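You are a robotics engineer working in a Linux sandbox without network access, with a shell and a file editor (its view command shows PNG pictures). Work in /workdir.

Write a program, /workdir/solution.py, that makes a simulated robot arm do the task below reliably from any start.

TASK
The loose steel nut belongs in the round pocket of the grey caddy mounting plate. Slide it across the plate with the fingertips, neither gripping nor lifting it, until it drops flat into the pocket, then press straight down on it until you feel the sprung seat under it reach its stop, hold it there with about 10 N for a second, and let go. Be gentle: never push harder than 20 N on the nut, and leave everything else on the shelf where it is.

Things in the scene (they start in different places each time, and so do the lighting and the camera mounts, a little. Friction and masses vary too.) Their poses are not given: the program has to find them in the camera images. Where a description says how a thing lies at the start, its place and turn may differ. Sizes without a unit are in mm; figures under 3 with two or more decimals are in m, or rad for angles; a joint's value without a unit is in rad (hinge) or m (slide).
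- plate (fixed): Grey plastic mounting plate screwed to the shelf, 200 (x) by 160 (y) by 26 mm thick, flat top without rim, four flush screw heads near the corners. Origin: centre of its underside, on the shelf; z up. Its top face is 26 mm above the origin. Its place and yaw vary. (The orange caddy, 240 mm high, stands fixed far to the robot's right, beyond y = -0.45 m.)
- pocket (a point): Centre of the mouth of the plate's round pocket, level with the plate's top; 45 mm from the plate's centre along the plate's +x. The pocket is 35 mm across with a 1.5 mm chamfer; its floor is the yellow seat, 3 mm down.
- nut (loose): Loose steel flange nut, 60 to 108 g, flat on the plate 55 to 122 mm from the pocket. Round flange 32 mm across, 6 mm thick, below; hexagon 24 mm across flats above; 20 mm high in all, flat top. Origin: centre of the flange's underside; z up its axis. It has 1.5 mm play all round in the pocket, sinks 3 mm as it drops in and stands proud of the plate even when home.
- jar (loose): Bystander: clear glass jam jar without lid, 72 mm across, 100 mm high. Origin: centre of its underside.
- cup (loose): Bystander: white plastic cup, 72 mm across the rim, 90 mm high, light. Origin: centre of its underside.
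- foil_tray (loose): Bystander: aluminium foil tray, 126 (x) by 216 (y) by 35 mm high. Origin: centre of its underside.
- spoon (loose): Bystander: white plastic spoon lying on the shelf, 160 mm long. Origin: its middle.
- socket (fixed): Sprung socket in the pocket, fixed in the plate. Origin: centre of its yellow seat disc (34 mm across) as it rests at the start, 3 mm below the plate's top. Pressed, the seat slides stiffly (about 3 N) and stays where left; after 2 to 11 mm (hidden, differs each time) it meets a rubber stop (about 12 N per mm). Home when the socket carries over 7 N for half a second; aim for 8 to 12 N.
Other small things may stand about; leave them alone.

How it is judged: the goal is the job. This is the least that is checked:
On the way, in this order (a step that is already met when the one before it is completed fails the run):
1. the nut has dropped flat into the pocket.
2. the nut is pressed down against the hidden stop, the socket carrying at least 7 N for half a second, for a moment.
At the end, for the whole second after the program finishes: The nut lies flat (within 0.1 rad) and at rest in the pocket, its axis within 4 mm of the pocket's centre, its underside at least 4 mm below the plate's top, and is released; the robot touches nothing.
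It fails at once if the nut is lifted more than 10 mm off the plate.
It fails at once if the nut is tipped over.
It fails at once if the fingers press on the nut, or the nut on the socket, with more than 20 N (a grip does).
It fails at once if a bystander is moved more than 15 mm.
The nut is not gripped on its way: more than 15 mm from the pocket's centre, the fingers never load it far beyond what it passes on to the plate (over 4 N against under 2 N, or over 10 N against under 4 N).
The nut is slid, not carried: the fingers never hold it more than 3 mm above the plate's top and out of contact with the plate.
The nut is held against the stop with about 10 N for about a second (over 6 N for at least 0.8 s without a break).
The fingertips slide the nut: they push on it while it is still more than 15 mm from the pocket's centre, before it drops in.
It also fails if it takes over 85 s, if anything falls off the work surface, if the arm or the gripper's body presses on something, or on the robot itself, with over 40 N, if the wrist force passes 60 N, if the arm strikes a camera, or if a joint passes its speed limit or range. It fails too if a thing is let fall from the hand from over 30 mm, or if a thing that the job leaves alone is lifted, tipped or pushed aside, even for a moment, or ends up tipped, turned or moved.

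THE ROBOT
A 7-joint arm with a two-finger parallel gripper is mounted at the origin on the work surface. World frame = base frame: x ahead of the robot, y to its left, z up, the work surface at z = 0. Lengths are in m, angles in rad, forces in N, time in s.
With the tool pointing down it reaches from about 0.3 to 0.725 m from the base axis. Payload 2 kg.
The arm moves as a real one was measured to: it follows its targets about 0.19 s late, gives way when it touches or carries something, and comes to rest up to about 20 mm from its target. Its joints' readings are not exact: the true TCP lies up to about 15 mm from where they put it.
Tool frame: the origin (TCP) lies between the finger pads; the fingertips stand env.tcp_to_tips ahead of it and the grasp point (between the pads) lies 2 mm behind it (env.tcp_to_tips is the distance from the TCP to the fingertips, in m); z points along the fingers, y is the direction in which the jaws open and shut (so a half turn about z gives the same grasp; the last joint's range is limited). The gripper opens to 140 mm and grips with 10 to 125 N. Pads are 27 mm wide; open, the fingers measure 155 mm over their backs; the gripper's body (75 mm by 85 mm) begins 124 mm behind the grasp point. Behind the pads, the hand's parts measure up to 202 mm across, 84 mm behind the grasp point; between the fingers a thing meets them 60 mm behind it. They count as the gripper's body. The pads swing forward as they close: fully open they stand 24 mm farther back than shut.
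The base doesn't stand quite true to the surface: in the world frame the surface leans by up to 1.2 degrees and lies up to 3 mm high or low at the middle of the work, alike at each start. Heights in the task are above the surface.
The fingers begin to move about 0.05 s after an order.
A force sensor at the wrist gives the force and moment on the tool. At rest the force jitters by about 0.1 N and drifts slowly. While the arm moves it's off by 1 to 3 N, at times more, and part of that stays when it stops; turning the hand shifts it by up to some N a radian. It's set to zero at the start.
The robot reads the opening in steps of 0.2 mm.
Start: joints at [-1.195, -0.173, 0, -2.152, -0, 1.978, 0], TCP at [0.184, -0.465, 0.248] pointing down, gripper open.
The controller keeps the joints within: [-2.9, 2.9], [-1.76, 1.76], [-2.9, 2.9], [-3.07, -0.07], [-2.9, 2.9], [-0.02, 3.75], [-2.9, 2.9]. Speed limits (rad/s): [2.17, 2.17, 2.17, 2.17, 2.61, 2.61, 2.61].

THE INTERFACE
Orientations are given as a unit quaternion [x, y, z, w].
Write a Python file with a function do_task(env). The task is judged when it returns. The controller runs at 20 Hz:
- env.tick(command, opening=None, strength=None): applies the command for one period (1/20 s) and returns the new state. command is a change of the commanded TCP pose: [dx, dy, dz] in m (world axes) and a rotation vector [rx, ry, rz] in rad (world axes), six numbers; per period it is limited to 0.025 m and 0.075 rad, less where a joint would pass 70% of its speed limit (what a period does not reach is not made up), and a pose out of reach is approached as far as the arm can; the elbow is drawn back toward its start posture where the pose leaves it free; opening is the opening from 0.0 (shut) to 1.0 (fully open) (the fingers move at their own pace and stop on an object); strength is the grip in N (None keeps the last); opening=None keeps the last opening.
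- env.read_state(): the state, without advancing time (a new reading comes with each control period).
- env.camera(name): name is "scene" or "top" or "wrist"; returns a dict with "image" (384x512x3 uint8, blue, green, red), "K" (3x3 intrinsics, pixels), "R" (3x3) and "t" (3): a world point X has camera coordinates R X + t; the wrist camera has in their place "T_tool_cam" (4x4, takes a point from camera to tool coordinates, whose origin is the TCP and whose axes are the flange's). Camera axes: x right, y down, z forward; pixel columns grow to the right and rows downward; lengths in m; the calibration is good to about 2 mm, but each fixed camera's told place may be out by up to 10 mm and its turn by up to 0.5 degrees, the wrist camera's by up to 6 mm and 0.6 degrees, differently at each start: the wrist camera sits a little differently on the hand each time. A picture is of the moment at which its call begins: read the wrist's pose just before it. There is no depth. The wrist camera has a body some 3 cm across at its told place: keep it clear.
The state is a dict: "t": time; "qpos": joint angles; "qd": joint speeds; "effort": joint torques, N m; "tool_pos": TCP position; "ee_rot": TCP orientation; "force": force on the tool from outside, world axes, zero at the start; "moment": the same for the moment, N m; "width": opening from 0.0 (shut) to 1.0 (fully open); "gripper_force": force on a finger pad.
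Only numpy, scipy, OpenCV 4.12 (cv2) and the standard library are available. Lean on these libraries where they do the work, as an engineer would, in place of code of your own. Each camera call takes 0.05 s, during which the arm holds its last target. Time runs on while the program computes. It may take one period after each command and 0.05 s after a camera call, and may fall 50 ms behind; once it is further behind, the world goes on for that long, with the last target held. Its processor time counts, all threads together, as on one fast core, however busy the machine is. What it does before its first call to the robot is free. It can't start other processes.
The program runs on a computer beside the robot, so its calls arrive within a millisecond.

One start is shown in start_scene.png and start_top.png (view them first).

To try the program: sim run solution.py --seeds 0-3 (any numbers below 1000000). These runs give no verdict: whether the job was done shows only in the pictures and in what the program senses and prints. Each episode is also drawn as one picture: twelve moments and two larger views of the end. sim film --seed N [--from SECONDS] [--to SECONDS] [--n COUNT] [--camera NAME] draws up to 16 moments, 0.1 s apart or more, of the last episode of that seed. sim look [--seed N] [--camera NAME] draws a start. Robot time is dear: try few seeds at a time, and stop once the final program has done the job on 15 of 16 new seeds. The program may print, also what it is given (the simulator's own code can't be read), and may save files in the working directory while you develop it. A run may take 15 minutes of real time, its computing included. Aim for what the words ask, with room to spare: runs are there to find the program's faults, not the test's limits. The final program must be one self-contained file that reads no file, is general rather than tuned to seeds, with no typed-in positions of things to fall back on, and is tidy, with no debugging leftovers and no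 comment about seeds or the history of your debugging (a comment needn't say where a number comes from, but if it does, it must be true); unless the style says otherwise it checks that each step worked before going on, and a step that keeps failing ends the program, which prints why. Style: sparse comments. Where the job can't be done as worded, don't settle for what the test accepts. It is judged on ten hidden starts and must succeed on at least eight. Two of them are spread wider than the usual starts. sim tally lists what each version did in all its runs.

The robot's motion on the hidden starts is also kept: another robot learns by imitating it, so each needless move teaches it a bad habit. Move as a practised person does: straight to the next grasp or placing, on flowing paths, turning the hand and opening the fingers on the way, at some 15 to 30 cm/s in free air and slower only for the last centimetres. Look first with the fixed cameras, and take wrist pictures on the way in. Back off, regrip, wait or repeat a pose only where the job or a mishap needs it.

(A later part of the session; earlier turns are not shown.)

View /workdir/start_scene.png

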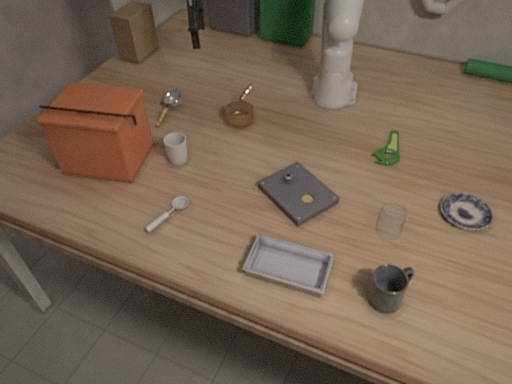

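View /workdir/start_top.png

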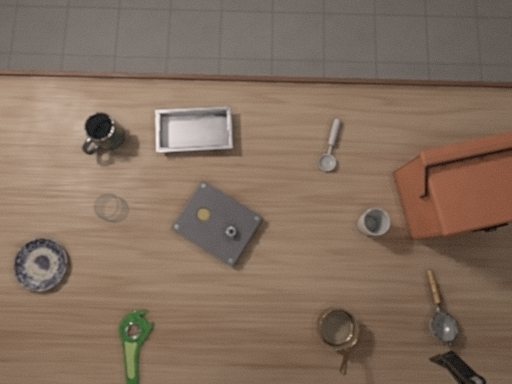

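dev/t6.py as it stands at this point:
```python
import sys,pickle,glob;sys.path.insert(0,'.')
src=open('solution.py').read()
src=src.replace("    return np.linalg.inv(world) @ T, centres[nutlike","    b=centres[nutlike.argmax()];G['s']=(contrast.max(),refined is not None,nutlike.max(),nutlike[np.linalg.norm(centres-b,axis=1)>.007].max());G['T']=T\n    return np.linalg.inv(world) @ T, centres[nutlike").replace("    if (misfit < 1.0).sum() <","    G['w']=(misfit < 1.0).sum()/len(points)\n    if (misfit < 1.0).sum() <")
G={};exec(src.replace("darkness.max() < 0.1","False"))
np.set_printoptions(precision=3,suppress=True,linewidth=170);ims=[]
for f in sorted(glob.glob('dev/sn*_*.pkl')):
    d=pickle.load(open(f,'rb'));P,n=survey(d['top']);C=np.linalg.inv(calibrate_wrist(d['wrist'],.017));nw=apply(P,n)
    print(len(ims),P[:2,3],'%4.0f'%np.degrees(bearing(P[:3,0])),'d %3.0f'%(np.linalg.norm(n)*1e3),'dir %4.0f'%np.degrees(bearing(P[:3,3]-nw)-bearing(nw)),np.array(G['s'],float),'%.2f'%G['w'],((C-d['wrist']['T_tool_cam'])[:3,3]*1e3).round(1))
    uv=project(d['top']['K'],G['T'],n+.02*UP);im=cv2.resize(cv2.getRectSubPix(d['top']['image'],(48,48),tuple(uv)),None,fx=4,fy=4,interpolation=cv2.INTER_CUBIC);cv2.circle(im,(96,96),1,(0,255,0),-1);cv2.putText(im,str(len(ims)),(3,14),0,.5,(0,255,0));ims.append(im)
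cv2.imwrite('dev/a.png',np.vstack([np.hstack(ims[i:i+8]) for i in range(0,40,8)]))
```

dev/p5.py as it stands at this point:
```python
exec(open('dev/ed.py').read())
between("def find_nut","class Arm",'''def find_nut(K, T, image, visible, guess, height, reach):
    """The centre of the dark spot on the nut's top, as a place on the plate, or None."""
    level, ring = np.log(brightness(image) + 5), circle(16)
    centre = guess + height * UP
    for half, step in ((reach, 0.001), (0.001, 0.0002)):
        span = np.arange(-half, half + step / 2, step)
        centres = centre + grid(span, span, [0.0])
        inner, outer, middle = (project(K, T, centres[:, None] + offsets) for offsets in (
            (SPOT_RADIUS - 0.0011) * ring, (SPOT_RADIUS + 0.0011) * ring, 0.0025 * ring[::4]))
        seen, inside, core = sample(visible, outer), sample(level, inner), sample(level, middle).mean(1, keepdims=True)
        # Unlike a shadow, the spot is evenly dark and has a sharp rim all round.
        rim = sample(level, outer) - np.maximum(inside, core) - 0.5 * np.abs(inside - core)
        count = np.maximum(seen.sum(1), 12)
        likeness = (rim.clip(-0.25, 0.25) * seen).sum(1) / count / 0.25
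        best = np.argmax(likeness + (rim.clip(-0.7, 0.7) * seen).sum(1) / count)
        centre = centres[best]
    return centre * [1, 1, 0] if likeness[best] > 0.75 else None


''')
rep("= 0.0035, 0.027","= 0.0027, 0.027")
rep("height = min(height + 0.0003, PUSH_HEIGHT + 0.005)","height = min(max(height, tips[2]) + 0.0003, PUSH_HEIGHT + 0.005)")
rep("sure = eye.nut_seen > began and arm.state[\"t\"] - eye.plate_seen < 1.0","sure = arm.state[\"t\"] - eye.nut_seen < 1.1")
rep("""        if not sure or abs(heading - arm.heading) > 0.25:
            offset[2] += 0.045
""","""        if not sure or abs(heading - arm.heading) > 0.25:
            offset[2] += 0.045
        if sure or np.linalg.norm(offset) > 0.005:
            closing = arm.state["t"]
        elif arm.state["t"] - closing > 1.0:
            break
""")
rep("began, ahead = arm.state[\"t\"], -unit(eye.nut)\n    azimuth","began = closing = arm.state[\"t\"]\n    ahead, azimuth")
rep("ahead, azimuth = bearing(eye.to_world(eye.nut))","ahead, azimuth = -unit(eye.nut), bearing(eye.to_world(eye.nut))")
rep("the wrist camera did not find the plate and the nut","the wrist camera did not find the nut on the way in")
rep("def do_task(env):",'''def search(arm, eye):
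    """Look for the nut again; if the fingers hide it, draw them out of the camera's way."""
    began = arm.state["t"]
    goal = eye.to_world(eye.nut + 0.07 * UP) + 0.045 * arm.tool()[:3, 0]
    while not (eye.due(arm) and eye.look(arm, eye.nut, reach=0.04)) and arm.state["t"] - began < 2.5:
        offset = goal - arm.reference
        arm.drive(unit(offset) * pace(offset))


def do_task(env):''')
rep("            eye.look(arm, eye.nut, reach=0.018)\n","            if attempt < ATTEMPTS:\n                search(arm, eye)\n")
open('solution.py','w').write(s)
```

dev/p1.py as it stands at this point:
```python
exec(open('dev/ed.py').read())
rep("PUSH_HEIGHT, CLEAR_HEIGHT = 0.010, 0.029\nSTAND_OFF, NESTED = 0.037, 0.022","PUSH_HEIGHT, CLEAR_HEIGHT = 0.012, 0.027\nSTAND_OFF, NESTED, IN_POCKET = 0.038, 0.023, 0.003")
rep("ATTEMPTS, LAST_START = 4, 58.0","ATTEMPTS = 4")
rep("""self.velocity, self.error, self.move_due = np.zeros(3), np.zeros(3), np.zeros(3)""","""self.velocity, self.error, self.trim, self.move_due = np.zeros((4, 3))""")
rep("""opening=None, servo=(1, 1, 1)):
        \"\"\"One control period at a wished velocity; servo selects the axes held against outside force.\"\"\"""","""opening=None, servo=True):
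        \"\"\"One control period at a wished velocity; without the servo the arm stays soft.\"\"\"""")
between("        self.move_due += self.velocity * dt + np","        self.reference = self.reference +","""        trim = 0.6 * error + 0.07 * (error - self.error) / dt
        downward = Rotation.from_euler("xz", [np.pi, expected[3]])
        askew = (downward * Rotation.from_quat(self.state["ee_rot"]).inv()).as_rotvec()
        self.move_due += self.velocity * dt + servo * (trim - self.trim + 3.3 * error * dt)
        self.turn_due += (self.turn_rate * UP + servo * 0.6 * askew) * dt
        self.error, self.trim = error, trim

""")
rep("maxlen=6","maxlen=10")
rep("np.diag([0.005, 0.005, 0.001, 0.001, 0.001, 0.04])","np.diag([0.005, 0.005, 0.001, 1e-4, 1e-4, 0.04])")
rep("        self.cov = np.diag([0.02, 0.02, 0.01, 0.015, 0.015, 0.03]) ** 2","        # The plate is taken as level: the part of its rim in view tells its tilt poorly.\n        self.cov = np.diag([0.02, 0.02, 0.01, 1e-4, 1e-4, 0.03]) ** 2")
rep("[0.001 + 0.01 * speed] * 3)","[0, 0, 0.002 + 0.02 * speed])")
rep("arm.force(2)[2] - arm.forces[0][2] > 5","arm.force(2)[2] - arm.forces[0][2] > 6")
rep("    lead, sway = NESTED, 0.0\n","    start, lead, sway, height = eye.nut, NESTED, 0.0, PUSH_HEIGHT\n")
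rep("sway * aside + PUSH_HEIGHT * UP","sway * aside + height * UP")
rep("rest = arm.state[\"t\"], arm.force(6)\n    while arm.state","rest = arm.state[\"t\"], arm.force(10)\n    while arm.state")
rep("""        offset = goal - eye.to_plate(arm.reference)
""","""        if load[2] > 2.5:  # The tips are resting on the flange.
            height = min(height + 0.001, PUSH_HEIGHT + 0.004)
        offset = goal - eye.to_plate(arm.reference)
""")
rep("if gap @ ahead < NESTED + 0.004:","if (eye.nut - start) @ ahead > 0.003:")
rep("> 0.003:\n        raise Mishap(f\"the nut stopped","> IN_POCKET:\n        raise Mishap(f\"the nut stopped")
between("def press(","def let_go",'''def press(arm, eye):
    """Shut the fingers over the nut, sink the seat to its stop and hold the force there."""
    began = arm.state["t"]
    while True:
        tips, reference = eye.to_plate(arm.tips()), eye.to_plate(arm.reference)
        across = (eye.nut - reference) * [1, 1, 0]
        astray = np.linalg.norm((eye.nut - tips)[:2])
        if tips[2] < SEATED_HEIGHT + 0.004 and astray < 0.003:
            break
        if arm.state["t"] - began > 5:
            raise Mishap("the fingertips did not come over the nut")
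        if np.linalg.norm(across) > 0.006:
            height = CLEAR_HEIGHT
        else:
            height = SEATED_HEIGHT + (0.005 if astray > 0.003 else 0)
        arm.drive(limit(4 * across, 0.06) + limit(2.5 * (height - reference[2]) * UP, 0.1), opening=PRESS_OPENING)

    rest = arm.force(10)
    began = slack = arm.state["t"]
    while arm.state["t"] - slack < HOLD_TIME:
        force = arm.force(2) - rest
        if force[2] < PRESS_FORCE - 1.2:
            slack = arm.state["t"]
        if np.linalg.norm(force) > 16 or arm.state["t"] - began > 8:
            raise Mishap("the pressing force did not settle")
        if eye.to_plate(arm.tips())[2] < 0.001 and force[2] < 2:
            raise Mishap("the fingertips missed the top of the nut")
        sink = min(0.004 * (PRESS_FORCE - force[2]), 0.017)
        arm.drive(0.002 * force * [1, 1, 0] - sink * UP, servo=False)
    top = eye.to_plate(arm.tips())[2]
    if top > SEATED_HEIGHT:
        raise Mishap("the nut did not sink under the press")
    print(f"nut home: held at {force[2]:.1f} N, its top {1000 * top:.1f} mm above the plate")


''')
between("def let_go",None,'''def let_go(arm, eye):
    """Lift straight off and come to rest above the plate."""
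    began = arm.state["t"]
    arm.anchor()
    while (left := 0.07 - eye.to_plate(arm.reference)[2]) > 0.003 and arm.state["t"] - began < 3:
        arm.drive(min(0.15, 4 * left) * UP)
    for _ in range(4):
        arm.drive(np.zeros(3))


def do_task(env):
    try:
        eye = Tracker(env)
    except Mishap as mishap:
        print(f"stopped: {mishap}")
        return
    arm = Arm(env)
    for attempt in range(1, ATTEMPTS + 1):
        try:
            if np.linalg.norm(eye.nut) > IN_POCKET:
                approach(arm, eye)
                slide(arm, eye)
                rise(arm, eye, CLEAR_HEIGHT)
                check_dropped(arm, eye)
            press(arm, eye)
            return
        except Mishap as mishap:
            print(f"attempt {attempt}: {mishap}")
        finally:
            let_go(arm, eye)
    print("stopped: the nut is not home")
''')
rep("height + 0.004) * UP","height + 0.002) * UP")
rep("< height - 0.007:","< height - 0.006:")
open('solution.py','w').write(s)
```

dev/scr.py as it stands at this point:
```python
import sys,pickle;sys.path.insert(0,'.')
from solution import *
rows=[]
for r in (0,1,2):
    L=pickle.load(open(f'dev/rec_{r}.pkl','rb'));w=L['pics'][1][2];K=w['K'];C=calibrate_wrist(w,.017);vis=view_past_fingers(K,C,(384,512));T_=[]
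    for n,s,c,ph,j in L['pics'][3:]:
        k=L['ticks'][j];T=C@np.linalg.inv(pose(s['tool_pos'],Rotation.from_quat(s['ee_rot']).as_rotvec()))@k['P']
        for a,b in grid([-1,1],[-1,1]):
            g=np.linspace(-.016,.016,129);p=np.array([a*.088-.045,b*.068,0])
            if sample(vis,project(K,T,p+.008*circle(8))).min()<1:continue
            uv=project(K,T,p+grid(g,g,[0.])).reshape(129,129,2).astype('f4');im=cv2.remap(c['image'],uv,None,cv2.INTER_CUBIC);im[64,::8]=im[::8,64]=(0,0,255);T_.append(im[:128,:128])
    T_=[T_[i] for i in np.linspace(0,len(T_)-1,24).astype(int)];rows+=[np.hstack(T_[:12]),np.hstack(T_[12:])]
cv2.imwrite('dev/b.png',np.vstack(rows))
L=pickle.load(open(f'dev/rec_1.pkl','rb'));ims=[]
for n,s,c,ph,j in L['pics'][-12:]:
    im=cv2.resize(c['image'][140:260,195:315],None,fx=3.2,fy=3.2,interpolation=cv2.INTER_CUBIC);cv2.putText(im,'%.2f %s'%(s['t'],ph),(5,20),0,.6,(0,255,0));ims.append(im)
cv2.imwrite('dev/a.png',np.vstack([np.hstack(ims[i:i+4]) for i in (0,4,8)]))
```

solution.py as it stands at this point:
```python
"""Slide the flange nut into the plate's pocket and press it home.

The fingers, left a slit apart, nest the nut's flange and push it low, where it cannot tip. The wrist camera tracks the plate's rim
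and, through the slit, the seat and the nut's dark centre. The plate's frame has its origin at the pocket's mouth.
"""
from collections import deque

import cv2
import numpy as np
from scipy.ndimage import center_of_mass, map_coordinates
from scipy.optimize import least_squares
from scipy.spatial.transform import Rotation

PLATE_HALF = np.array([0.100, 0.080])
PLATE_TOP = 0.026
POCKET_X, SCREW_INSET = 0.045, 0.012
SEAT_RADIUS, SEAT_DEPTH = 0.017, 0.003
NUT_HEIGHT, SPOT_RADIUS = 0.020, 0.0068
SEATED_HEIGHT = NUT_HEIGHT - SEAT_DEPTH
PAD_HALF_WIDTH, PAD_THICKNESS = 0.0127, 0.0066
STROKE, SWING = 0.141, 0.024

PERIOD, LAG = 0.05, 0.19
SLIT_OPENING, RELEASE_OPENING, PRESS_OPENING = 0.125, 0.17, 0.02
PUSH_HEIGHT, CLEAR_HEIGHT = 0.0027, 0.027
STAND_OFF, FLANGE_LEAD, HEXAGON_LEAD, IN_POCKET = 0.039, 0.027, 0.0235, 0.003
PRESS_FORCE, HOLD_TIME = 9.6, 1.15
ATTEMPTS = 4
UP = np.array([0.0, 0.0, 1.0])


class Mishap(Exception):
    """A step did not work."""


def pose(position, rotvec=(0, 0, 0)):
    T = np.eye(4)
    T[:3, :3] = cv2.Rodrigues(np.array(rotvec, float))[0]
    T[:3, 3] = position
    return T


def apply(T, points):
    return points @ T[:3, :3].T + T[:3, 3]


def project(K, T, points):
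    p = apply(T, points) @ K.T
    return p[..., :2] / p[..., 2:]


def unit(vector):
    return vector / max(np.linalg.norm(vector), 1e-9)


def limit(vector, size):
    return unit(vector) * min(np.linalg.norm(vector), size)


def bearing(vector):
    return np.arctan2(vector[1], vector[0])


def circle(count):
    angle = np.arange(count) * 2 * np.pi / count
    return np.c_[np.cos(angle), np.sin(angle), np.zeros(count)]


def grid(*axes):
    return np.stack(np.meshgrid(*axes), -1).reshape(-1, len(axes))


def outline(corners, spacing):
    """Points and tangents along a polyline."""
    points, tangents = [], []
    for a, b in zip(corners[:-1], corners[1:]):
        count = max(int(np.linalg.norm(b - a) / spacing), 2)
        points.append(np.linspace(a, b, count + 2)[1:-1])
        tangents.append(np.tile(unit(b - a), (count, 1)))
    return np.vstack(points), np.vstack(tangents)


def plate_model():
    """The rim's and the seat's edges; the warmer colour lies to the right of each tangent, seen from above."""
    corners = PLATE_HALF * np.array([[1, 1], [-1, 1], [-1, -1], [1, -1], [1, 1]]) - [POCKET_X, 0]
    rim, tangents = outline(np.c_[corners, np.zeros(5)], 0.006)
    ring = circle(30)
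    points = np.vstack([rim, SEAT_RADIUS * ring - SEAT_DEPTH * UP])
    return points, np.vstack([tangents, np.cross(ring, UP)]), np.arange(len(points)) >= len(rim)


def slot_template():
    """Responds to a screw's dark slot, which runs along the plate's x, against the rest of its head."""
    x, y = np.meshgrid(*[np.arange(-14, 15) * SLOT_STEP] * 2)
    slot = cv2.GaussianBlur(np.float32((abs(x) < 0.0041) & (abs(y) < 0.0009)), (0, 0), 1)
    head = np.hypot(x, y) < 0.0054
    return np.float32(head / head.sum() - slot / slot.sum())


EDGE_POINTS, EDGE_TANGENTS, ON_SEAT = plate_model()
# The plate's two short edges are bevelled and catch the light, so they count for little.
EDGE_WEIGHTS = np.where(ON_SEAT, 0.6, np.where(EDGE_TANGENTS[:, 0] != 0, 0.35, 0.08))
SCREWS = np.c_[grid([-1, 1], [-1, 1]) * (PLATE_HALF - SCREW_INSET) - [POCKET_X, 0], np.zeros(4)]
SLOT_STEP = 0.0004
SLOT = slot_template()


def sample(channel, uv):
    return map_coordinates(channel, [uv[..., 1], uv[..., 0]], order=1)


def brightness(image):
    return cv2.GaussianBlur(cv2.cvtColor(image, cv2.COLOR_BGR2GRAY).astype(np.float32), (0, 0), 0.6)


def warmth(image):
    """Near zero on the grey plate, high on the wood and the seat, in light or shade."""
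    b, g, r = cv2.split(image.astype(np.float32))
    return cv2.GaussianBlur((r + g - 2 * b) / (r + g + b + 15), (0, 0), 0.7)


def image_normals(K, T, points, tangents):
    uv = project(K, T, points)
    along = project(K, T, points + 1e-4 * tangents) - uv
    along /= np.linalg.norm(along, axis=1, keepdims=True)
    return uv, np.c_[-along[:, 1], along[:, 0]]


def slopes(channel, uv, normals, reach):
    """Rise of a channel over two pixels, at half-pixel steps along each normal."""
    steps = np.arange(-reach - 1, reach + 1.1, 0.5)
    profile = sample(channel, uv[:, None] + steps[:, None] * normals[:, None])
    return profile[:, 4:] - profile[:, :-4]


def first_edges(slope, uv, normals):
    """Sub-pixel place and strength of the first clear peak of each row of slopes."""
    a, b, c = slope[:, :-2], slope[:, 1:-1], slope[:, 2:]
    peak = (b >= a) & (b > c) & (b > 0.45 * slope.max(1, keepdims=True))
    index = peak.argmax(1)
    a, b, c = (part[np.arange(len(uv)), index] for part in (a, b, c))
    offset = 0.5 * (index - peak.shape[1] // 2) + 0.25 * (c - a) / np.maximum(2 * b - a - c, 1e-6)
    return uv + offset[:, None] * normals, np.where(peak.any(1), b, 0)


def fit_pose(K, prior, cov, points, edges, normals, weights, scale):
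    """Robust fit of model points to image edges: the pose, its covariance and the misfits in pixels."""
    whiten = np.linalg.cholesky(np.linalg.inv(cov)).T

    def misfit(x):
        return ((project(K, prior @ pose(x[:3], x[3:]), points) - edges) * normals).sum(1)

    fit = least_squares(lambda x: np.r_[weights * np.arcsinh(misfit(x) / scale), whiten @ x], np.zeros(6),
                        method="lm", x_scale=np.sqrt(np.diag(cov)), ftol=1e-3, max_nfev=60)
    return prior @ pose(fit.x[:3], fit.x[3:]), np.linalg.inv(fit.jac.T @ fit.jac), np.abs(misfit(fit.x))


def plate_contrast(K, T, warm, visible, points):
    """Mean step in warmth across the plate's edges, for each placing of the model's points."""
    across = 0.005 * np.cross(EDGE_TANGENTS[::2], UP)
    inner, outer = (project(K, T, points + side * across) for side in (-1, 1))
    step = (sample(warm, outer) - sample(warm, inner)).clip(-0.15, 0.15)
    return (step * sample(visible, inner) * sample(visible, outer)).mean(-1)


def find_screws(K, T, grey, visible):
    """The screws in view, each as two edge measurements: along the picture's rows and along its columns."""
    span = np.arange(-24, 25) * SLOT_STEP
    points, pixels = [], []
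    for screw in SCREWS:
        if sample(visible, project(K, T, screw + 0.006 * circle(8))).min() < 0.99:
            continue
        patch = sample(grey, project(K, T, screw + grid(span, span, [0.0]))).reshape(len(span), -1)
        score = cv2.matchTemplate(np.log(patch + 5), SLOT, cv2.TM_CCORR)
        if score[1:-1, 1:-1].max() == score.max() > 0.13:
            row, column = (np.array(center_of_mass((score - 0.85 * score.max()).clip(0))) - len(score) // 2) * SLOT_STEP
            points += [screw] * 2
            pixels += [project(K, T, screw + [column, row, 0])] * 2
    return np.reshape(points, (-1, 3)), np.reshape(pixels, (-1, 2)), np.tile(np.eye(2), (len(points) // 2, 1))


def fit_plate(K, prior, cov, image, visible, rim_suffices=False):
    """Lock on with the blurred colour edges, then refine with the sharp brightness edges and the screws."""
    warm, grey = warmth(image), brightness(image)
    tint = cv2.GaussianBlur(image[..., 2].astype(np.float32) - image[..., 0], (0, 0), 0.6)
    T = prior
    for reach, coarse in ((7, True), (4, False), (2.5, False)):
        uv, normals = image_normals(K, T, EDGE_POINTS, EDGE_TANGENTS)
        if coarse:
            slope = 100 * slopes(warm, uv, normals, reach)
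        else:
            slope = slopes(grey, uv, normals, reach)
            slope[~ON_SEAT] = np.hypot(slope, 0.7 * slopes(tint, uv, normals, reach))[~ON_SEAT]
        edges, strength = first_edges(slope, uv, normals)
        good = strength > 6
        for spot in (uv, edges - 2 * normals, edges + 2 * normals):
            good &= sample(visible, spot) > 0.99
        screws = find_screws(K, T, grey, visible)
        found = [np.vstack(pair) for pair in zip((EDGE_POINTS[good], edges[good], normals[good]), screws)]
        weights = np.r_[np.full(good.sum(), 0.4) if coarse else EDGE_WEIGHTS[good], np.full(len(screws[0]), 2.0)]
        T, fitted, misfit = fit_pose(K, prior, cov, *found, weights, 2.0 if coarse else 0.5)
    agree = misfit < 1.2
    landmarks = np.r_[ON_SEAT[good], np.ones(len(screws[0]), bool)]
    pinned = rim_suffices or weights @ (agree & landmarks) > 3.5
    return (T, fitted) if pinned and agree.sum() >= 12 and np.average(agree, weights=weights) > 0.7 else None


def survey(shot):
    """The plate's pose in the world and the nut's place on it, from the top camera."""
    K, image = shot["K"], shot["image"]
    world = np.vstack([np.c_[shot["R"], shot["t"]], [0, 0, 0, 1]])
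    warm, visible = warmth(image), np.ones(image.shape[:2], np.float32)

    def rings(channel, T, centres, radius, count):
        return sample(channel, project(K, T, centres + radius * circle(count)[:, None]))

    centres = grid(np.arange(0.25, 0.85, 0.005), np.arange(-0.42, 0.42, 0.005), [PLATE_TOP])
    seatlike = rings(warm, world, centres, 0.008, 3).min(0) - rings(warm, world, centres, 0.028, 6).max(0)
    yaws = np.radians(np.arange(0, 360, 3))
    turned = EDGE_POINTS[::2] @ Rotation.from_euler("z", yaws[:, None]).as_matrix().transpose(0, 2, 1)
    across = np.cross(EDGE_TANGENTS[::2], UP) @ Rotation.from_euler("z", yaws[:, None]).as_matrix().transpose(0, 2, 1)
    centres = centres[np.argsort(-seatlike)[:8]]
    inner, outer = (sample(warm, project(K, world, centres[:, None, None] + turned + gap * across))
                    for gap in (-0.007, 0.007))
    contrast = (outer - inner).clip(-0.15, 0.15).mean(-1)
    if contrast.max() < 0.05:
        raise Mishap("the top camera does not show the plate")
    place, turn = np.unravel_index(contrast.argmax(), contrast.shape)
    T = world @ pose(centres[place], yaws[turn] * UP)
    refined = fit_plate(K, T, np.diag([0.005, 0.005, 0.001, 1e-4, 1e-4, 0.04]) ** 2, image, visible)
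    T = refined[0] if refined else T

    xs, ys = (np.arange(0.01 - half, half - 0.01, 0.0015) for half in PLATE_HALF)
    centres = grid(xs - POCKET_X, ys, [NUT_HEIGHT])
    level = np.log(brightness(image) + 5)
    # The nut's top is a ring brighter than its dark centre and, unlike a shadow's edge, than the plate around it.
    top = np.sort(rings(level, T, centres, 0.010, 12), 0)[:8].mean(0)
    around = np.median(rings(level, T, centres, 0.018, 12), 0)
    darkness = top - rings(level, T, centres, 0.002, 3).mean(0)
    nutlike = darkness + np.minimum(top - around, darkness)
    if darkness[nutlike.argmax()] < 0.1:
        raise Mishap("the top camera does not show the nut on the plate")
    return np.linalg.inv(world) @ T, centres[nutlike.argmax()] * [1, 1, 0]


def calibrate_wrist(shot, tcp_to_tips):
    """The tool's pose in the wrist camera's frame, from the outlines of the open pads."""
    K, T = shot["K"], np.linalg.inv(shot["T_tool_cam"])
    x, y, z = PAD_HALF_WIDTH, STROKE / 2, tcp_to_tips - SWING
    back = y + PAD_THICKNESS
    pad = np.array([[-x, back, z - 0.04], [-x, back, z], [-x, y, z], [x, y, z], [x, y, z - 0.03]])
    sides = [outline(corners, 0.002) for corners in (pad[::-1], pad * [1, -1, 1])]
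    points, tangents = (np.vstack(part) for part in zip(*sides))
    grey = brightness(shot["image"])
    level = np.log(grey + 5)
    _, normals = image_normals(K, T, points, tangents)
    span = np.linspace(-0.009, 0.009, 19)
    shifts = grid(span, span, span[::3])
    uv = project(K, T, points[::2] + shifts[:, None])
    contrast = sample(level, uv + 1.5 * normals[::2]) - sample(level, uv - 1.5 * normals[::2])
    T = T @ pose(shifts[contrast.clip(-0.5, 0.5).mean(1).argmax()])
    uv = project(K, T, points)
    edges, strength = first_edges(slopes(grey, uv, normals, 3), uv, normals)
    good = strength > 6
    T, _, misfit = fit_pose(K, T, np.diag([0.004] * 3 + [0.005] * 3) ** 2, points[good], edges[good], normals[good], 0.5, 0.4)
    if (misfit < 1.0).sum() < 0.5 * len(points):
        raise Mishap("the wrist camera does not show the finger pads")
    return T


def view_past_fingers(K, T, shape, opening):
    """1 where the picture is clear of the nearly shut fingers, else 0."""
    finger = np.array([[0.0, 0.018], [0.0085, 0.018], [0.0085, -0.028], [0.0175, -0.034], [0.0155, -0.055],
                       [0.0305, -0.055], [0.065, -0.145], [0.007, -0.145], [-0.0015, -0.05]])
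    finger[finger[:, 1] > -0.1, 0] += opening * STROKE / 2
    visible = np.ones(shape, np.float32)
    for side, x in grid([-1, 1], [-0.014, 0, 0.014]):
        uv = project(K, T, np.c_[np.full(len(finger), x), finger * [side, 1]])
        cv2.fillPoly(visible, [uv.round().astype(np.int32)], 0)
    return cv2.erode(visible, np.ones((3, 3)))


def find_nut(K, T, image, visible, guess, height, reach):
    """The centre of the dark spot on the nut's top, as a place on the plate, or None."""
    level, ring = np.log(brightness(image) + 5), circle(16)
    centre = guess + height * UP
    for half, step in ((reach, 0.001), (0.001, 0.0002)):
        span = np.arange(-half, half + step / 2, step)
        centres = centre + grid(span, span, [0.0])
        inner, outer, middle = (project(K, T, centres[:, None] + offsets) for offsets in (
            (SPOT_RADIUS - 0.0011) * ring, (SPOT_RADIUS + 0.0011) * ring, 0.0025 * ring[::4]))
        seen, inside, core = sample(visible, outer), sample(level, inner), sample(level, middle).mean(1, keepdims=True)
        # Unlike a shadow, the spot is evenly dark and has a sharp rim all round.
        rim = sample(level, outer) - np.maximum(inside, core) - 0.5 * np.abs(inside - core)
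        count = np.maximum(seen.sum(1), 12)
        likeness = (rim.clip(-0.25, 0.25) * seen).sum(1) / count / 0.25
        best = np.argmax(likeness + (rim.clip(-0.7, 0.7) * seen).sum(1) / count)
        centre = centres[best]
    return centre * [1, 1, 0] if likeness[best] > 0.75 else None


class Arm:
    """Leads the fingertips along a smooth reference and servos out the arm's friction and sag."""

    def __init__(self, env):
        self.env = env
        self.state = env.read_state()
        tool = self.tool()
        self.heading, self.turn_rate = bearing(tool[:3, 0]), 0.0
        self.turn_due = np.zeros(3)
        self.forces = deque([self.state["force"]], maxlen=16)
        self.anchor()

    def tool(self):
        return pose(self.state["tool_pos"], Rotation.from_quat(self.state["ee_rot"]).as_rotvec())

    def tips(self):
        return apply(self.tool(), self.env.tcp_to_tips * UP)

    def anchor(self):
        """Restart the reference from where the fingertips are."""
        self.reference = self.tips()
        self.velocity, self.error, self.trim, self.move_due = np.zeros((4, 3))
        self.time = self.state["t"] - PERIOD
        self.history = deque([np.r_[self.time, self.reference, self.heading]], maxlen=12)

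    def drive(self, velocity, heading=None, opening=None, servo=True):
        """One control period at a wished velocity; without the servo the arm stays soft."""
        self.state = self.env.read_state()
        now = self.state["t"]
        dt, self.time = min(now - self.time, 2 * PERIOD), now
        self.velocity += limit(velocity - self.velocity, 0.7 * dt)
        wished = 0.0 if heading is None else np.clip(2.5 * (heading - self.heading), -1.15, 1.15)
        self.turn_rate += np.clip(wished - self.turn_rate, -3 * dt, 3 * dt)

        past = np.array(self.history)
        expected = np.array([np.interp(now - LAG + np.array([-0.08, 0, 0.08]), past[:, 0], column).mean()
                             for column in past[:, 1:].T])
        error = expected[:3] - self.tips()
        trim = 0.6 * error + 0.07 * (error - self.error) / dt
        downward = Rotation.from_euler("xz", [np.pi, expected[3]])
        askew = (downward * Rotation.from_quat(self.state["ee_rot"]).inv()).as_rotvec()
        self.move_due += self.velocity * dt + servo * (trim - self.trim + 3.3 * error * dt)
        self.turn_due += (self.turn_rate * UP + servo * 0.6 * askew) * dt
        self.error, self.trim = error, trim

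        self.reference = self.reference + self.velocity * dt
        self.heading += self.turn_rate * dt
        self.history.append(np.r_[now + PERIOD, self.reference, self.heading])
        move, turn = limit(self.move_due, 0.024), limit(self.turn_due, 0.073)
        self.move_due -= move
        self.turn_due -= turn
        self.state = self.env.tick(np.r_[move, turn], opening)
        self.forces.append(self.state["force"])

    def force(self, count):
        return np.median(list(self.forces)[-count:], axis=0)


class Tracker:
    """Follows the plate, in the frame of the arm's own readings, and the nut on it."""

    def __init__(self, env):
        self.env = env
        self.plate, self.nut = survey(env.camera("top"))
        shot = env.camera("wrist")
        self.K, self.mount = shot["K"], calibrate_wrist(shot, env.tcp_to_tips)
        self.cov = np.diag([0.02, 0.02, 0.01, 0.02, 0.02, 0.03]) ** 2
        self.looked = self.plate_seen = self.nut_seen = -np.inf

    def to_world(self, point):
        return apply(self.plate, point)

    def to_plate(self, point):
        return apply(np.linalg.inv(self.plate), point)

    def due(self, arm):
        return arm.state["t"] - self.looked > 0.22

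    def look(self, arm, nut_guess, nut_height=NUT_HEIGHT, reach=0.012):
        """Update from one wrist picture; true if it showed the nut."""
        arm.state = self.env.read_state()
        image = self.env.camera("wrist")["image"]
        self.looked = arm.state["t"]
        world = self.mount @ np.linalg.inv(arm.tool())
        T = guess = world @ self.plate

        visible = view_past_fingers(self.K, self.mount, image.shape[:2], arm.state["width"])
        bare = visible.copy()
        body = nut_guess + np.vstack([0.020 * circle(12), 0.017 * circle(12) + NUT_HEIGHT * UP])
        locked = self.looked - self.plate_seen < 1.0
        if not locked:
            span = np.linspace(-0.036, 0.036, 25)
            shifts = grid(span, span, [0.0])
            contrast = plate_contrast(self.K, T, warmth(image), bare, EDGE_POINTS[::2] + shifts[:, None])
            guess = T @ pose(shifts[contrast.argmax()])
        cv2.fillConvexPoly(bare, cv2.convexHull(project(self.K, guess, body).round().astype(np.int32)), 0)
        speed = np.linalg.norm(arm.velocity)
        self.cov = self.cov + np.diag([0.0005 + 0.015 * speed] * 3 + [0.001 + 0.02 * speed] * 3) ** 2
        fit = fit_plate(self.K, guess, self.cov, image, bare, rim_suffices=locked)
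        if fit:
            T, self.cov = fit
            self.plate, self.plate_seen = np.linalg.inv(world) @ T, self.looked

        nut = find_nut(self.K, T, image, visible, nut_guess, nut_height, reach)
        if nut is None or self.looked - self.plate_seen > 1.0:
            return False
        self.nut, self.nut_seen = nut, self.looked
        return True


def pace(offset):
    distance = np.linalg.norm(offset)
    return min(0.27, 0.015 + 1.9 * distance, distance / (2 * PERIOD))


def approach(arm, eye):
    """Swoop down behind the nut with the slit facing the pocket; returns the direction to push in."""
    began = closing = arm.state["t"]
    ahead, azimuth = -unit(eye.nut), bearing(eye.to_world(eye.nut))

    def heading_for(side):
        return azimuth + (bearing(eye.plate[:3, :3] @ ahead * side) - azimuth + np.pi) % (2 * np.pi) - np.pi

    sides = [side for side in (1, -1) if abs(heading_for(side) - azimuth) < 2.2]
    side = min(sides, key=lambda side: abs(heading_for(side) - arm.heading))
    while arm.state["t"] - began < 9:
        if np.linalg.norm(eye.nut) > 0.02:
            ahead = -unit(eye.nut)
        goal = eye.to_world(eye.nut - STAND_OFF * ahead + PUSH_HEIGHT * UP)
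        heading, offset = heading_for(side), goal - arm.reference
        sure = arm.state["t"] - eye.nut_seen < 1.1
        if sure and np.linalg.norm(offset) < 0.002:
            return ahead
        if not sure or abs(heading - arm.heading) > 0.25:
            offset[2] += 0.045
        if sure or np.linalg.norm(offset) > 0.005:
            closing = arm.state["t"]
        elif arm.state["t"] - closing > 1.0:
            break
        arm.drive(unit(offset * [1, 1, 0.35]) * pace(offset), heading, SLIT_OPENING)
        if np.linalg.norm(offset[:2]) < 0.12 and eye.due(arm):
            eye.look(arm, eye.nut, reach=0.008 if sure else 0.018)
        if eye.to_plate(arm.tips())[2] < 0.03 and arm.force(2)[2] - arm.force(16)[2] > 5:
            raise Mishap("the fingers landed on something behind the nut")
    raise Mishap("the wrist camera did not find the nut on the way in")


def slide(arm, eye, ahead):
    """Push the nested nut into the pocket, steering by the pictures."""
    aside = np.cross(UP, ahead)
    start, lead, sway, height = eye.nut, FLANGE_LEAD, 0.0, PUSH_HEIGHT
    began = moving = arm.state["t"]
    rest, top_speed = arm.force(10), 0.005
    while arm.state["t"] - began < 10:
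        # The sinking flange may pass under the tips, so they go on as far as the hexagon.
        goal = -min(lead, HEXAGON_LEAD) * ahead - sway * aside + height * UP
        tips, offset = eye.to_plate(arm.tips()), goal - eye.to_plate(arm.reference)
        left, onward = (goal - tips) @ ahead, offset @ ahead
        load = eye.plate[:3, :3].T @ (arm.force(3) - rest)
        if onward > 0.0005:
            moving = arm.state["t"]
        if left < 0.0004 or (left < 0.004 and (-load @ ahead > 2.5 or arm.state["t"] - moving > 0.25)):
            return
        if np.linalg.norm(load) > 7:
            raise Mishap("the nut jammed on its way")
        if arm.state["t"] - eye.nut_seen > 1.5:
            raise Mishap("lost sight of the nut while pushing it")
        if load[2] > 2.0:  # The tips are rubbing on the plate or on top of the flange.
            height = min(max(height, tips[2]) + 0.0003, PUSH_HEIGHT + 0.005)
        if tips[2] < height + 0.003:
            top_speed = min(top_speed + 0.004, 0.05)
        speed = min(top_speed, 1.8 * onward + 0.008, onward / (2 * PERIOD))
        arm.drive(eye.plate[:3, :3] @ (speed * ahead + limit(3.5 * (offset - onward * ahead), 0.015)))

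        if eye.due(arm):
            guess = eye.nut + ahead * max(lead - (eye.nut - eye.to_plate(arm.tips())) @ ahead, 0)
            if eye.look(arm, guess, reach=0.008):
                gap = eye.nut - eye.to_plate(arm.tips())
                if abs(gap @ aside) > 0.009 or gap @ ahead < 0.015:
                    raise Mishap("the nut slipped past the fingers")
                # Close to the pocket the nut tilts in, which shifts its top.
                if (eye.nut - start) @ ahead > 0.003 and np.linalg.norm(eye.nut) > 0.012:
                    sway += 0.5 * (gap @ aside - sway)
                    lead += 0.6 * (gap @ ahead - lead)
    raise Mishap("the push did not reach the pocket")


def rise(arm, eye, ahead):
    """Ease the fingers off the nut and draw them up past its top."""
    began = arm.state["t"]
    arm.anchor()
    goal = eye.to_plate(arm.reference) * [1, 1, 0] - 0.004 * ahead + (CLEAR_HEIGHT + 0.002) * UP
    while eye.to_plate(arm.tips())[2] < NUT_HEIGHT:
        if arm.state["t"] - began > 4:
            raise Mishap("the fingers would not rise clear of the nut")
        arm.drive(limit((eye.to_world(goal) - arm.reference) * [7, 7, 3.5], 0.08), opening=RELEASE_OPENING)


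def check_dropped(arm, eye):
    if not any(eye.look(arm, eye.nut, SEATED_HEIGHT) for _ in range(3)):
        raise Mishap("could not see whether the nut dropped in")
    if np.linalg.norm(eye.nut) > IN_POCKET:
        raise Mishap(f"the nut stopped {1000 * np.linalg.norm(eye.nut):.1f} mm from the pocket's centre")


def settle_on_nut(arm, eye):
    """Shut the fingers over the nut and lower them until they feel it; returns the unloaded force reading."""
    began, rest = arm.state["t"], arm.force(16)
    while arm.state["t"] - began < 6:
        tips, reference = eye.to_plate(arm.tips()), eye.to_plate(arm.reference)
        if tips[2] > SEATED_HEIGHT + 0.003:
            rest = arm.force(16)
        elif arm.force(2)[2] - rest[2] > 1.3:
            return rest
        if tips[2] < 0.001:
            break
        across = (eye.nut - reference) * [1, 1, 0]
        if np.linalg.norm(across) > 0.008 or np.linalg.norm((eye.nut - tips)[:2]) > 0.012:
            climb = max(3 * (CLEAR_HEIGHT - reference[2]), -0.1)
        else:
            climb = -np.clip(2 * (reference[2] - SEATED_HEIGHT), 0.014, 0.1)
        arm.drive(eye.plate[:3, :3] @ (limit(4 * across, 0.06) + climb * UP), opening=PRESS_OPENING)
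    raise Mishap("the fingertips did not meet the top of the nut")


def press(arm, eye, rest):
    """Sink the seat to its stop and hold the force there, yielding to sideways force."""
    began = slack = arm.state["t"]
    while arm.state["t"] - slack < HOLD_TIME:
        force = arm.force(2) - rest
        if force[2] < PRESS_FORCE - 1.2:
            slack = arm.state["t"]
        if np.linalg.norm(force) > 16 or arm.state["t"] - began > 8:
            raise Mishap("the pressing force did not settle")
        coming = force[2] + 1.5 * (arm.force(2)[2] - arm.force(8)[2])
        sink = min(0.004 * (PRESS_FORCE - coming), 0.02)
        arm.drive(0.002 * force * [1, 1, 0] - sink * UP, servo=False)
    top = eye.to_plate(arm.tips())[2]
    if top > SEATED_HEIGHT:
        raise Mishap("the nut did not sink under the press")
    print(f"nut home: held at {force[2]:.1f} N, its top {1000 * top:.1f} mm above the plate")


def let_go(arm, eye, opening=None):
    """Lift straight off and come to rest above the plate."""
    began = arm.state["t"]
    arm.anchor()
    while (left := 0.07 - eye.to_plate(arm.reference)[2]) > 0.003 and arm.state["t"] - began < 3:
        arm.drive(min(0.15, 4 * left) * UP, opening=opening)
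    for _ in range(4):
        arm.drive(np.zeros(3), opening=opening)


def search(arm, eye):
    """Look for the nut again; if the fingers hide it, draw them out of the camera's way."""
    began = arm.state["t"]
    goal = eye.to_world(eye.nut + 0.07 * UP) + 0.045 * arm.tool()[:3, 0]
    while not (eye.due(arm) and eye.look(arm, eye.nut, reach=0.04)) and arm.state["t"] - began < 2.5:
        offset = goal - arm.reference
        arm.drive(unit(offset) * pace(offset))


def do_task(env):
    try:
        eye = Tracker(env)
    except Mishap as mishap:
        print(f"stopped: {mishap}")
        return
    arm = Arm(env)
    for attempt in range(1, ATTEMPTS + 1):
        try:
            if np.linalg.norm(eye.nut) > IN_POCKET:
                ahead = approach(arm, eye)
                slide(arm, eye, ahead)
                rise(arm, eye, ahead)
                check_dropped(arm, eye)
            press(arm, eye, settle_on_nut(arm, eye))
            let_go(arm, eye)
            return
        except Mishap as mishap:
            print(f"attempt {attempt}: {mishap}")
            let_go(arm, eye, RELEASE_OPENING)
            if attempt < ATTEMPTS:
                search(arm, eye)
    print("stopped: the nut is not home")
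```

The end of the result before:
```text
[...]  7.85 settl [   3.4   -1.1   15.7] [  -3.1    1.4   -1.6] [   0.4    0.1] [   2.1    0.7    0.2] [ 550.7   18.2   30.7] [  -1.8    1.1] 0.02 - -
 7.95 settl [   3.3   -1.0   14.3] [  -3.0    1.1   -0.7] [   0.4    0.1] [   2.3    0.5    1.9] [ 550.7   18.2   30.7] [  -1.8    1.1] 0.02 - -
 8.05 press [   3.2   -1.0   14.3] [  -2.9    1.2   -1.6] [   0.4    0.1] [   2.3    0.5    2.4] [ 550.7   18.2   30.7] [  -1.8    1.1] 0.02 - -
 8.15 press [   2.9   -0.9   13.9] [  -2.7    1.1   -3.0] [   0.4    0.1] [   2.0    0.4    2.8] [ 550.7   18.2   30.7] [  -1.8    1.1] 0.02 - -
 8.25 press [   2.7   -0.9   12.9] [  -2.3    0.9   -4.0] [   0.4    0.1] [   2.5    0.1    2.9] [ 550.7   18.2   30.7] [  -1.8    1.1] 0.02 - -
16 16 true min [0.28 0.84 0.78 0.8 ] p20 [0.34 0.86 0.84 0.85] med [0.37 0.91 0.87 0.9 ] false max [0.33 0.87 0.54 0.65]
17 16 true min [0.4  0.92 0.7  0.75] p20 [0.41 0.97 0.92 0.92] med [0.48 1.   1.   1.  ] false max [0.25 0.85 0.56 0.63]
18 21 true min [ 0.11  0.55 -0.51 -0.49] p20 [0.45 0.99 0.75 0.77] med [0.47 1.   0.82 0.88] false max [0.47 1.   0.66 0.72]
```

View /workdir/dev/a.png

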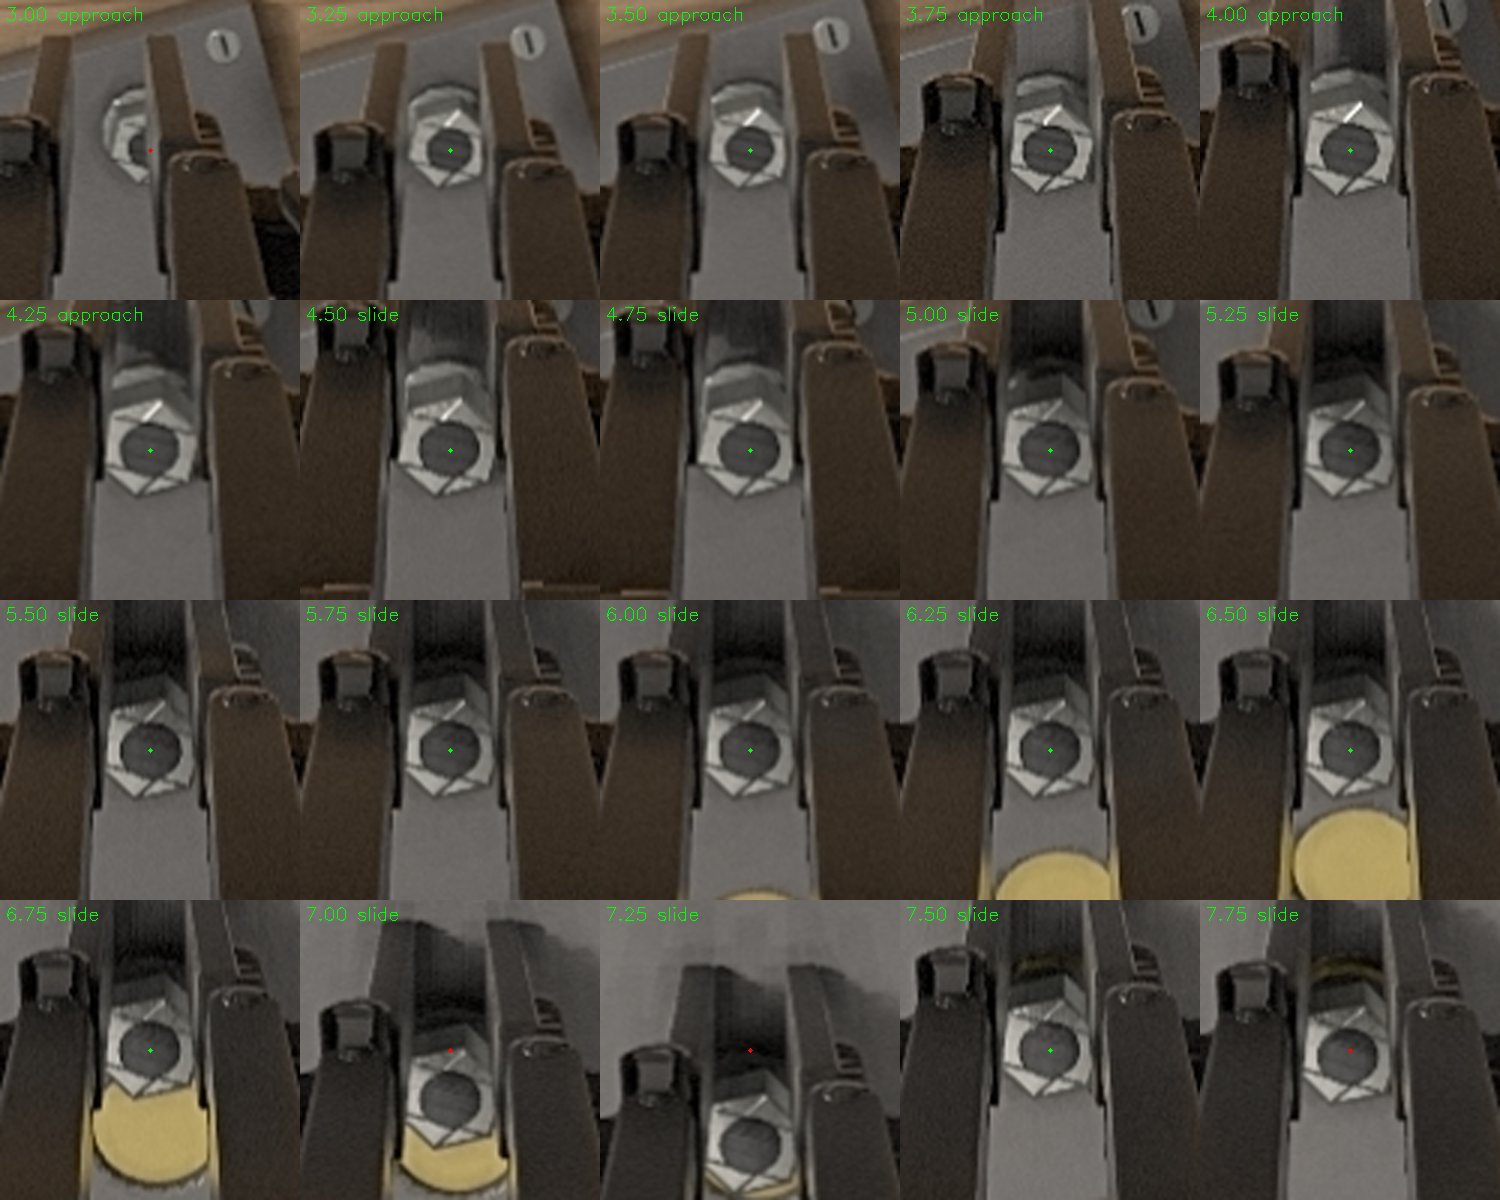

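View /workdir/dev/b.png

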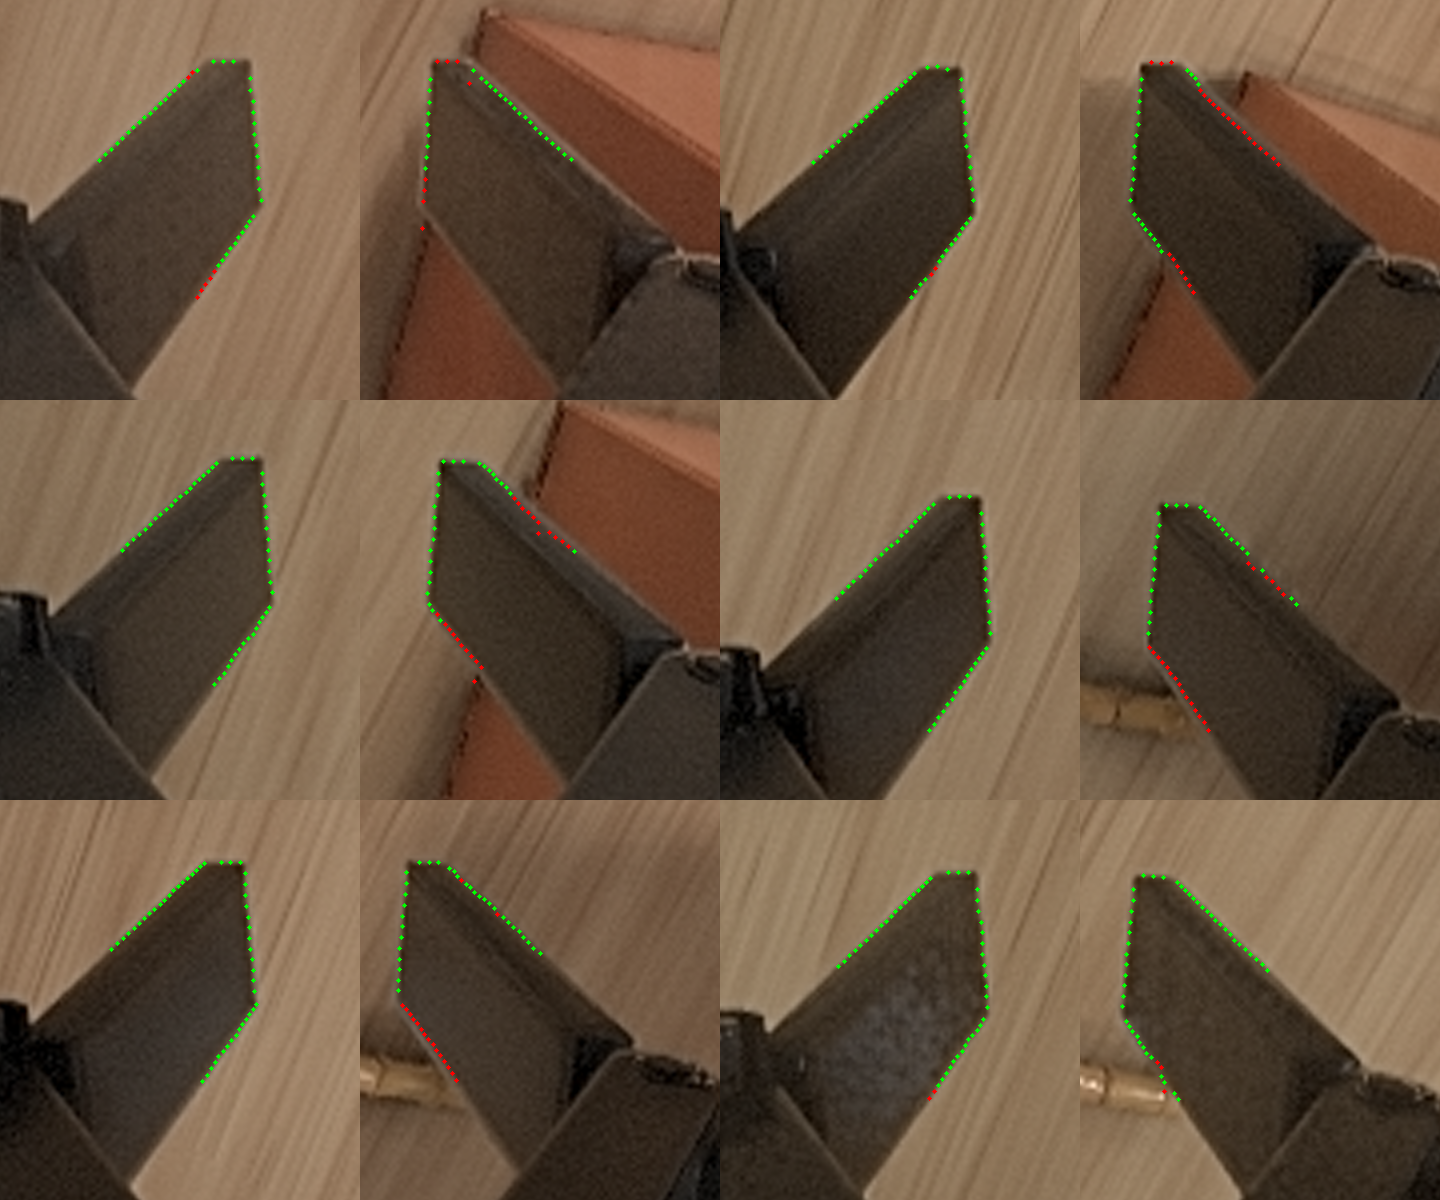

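```bash
cd /workdir; cp solution.py dev/old.py; cat > dev/p7.py <<'E'
exec(open('dev/ed.py').read())
rep("""    T, _, misfit = fit_pose(K, T, np.diag([0.004] * 3 + [0.005] * 3) ** 2, points[good], edges[good], normals[good], 0.5, 0.4)""","""    # The pads' long edges shine at this grazing angle; the tips' edges are sharp.
    weights = np.where(tangents[:, 2] == 0, 0.8, 0.1)
    cov = np.diag([0.004] * 3 + [0.005] * 3) ** 2
    T, _, misfit = fit_pose(K, T, cov, points[good], edges[good], normals[good], weights[good], 0.4)""")
rep("(misfit < 1.0).sum() < 0.5 * len(points)","weights[good] @ (misfit < 1.0) < 0.5 * weights.sum()")
rep("if likeness[best] > 0.75 else None","if likeness[best] > (0.55 if reach <= NEAR_REACH else 0.75) else None")
rep("ATTEMPTS = 4","NEAR_REACH, WIDE_REACH = 0.007, 0.04\nATTEMPTS = 4")
rep("reach=0.012):","reach=NEAR_REACH):")
rep(", reach=0.008 if sure else 0.018)",")");rep("guess, reach=0.008)","guess)");rep("reach=0.04)","reach=WIDE_REACH)")
rep("""sure = arm.state["t"] - eye.nut_seen < 1.1""","""sure = eye.nut_seen > began""")
rep("""arm.state["t"] - eye.nut_seen > 1.5""","""arm.state["t"] - max(eye.nut_seen, began) > 2.5""")
rep("""        if np.linalg.norm(across) > 0.008 or np.linalg.norm((eye.nut - tips)[:2]) > 0.012:
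            climb = max(3 * (CLEAR_HEIGHT - reference[2]), -0.1)
""","""        astray = np.linalg.norm((eye.nut - tips)[:2])
        if np.linalg.norm(across) > 0.008 or astray > 0.012:
            climb = max(3 * (CLEAR_HEIGHT - reference[2]), -0.1)
        elif astray > 0.003 and reference[2] < SEATED_HEIGHT + 0.004:
            climb = -0.002
""")
rep("""    if not any(eye.look(arm, eye.nut, SEATED_HEIGHT) for _ in range(3)):""","""    if not any(eye.look(arm, np.zeros(3), SEATED_HEIGHT) for _ in range(3)):""")
rep("could not see whether the nut dropped in","the nut is not to be seen in the pocket")
open('solution.py','w').write(s)
E
python3 dev/p7.py; cat > dev/t7.py <<'E'
import sys,pickle;sys.path[:0]=['.','dev']
import old,solution as S
from solution import *
np.set_printoptions(precision=1,suppress=True,linewidth=200)
A=[]
for r in [5,6,7,8]+list(range(10,20)):
    L=pickle.load(open(f'dev/rec_{r}.pkl','rb'));w=L['pics'][1][2];Co=old.calibrate_wrist(w,.017);C=calibrate_wrist(w,.017)
    k=[k for k in L['ticks'] if k['ph']=='press'][0];s=k['s'];M=np.linalg.inv(k['P'])@pose(s['tool_pos'],Rotation.from_quat(s['ee_rot']).as_rotvec())
    a=apply(M,.017*UP)*1e3;b=apply(M@np.linalg.inv(Co)@C,.017*UP)*1e3;A.append((a[2],b[2]))
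    d={'top':L['pics'][0][2],'wrist':w,'s':L['pics'][1][1]}
    class E:
        tcp_to_tips=.017
        def camera(s,n):return d[n]
        def read_state(s):return d['s']
    e=E();eye=Tracker(e);arm=Arm(e);n0=eye.nut;true=[k for k in L['ticks'] if k['ph']=='slide'][0]['nut'];o=[];miss=0
    for n,s,c,ph,j in L['pics'][2:]:
        d['s']=s;d['wrist']=c;k=L['ticks'];arm.velocity=(k[j-1]['ref']-k[j-2]['ref'])/.05
        if ph=='approach': o.append('%.1f'%(np.linalg.norm(eye.nut-true)*1e3) if eye.look(arm,eye.nut) else '-' if eye.plate_seen==eye.looked else 'x')
        else: miss+=not eye.look(arm,eye.nut+(k[j]['nut']-eye.nut),.017 if ph[0]=='c' else .02)
    print(r,'touch %.1f -> %.1f'%A[-1],(b-a)[:2],'top err %.1f'%(np.linalg.norm(n0-true)*1e3),*o,'miss',miss)
print(np.mean(A,0),np.std(A,0).round(2).tolist())
E
python3 dev/t7.py; sed -i 's/    if (misfit < 1.0).sum() <","    G\[.w.\]=.*/    if weights[good] @","    G[1]=0;G[chr(119)]=weights[good]@(misfit<1)\/weights.sum()\\n    if weights[good] @")/' dev/t6.py; python3 dev/t6.py | sed 's/.*\] \([01]\...\) \[/\1 [/' | sort | head -4
```

```text
5 touch 16.6 -> 16.6 [-0.2  0.1] top err 0.7 0.5 0.2 0.3 0.8 0.2 0.1 0.2 miss 0
6 touch 16.7 -> 16.7 [-0.1 -0.1] top err 1.2 - - - 0.6 0.8 0.4 0.6 0.8 miss 0
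7 touch 16.4 -> 16.5 [-0.1  0.1] top err 2.5 x x - 0.2 1.2 0.9 1.1 1.1 miss 0
8 touch 16.2 -> 16.2 [-0.1 -0.1] top err 2.7 0.9 1.4 - 2.5 0.9 0.8 0.8 miss 0
10 touch 16.6 -> 16.7 [-0.1  0.1] top err 2.1 x x - - 0.7 0.5 0.4 0.9 0.1 miss 0
11 touch 16.1 -> 16.1 [-0.1  0.1] top err 0.3 0.4 0.4 - 1.3 0.3 0.2 0.0 miss 0
12 touch 16.8 -> 16.9 [-0.1 -0.2] top err 1.3 x - - - 0.6 0.4 0.4 0.2 miss 0
13 touch 16.4 -> 16.5 [-0.1 -0. ] top err 1.2 1.1 1.2 - 1.2 0.2 0.2 0.0 miss 0
14 touch 14.3 -> 16.2 [-0.9  0.2] top err 2.0 - - 0.0 0.4 0.4 0.4 0.0 miss 0
15 touch 16.1 -> 16.2 [0.  0.2] top err 0.8 0.4 0.2 0.0 0.3 0.2 0.2 0.0 miss 0
16 touch 16.9 -> 16.9 [-0.  0.] top err 2.3 0.6 0.3 - 1.7 0.2 0.0 0.0 miss 0
17 touch 16.0 -> 16.1 [-0.2  0.2] top err 0.4 0.8 0.4 0.4 1.3 0.3 0.6 miss 0
18 touch 16.5 -> 16.5 [-0.1 -0. ] top err 0.8 x - - 1.4 0.3 0.2 0.2 0.2 0.2 miss 2
19 touch 15.9 -> 16.0 [0.2 0.1] top err 1.0 0.7 0.7 0.2 0.6 0.3 0.3 0.0 miss 0
[16.2 16.4] [0.62, 0.29]
0.89 [ 1.3 -0.3  3.1]
0.94 [ 0.2 -1.7  2.5]
0.94 [0.9 1.5 1.6]
0.95 [-0.7 -2.6 -1.7]
```

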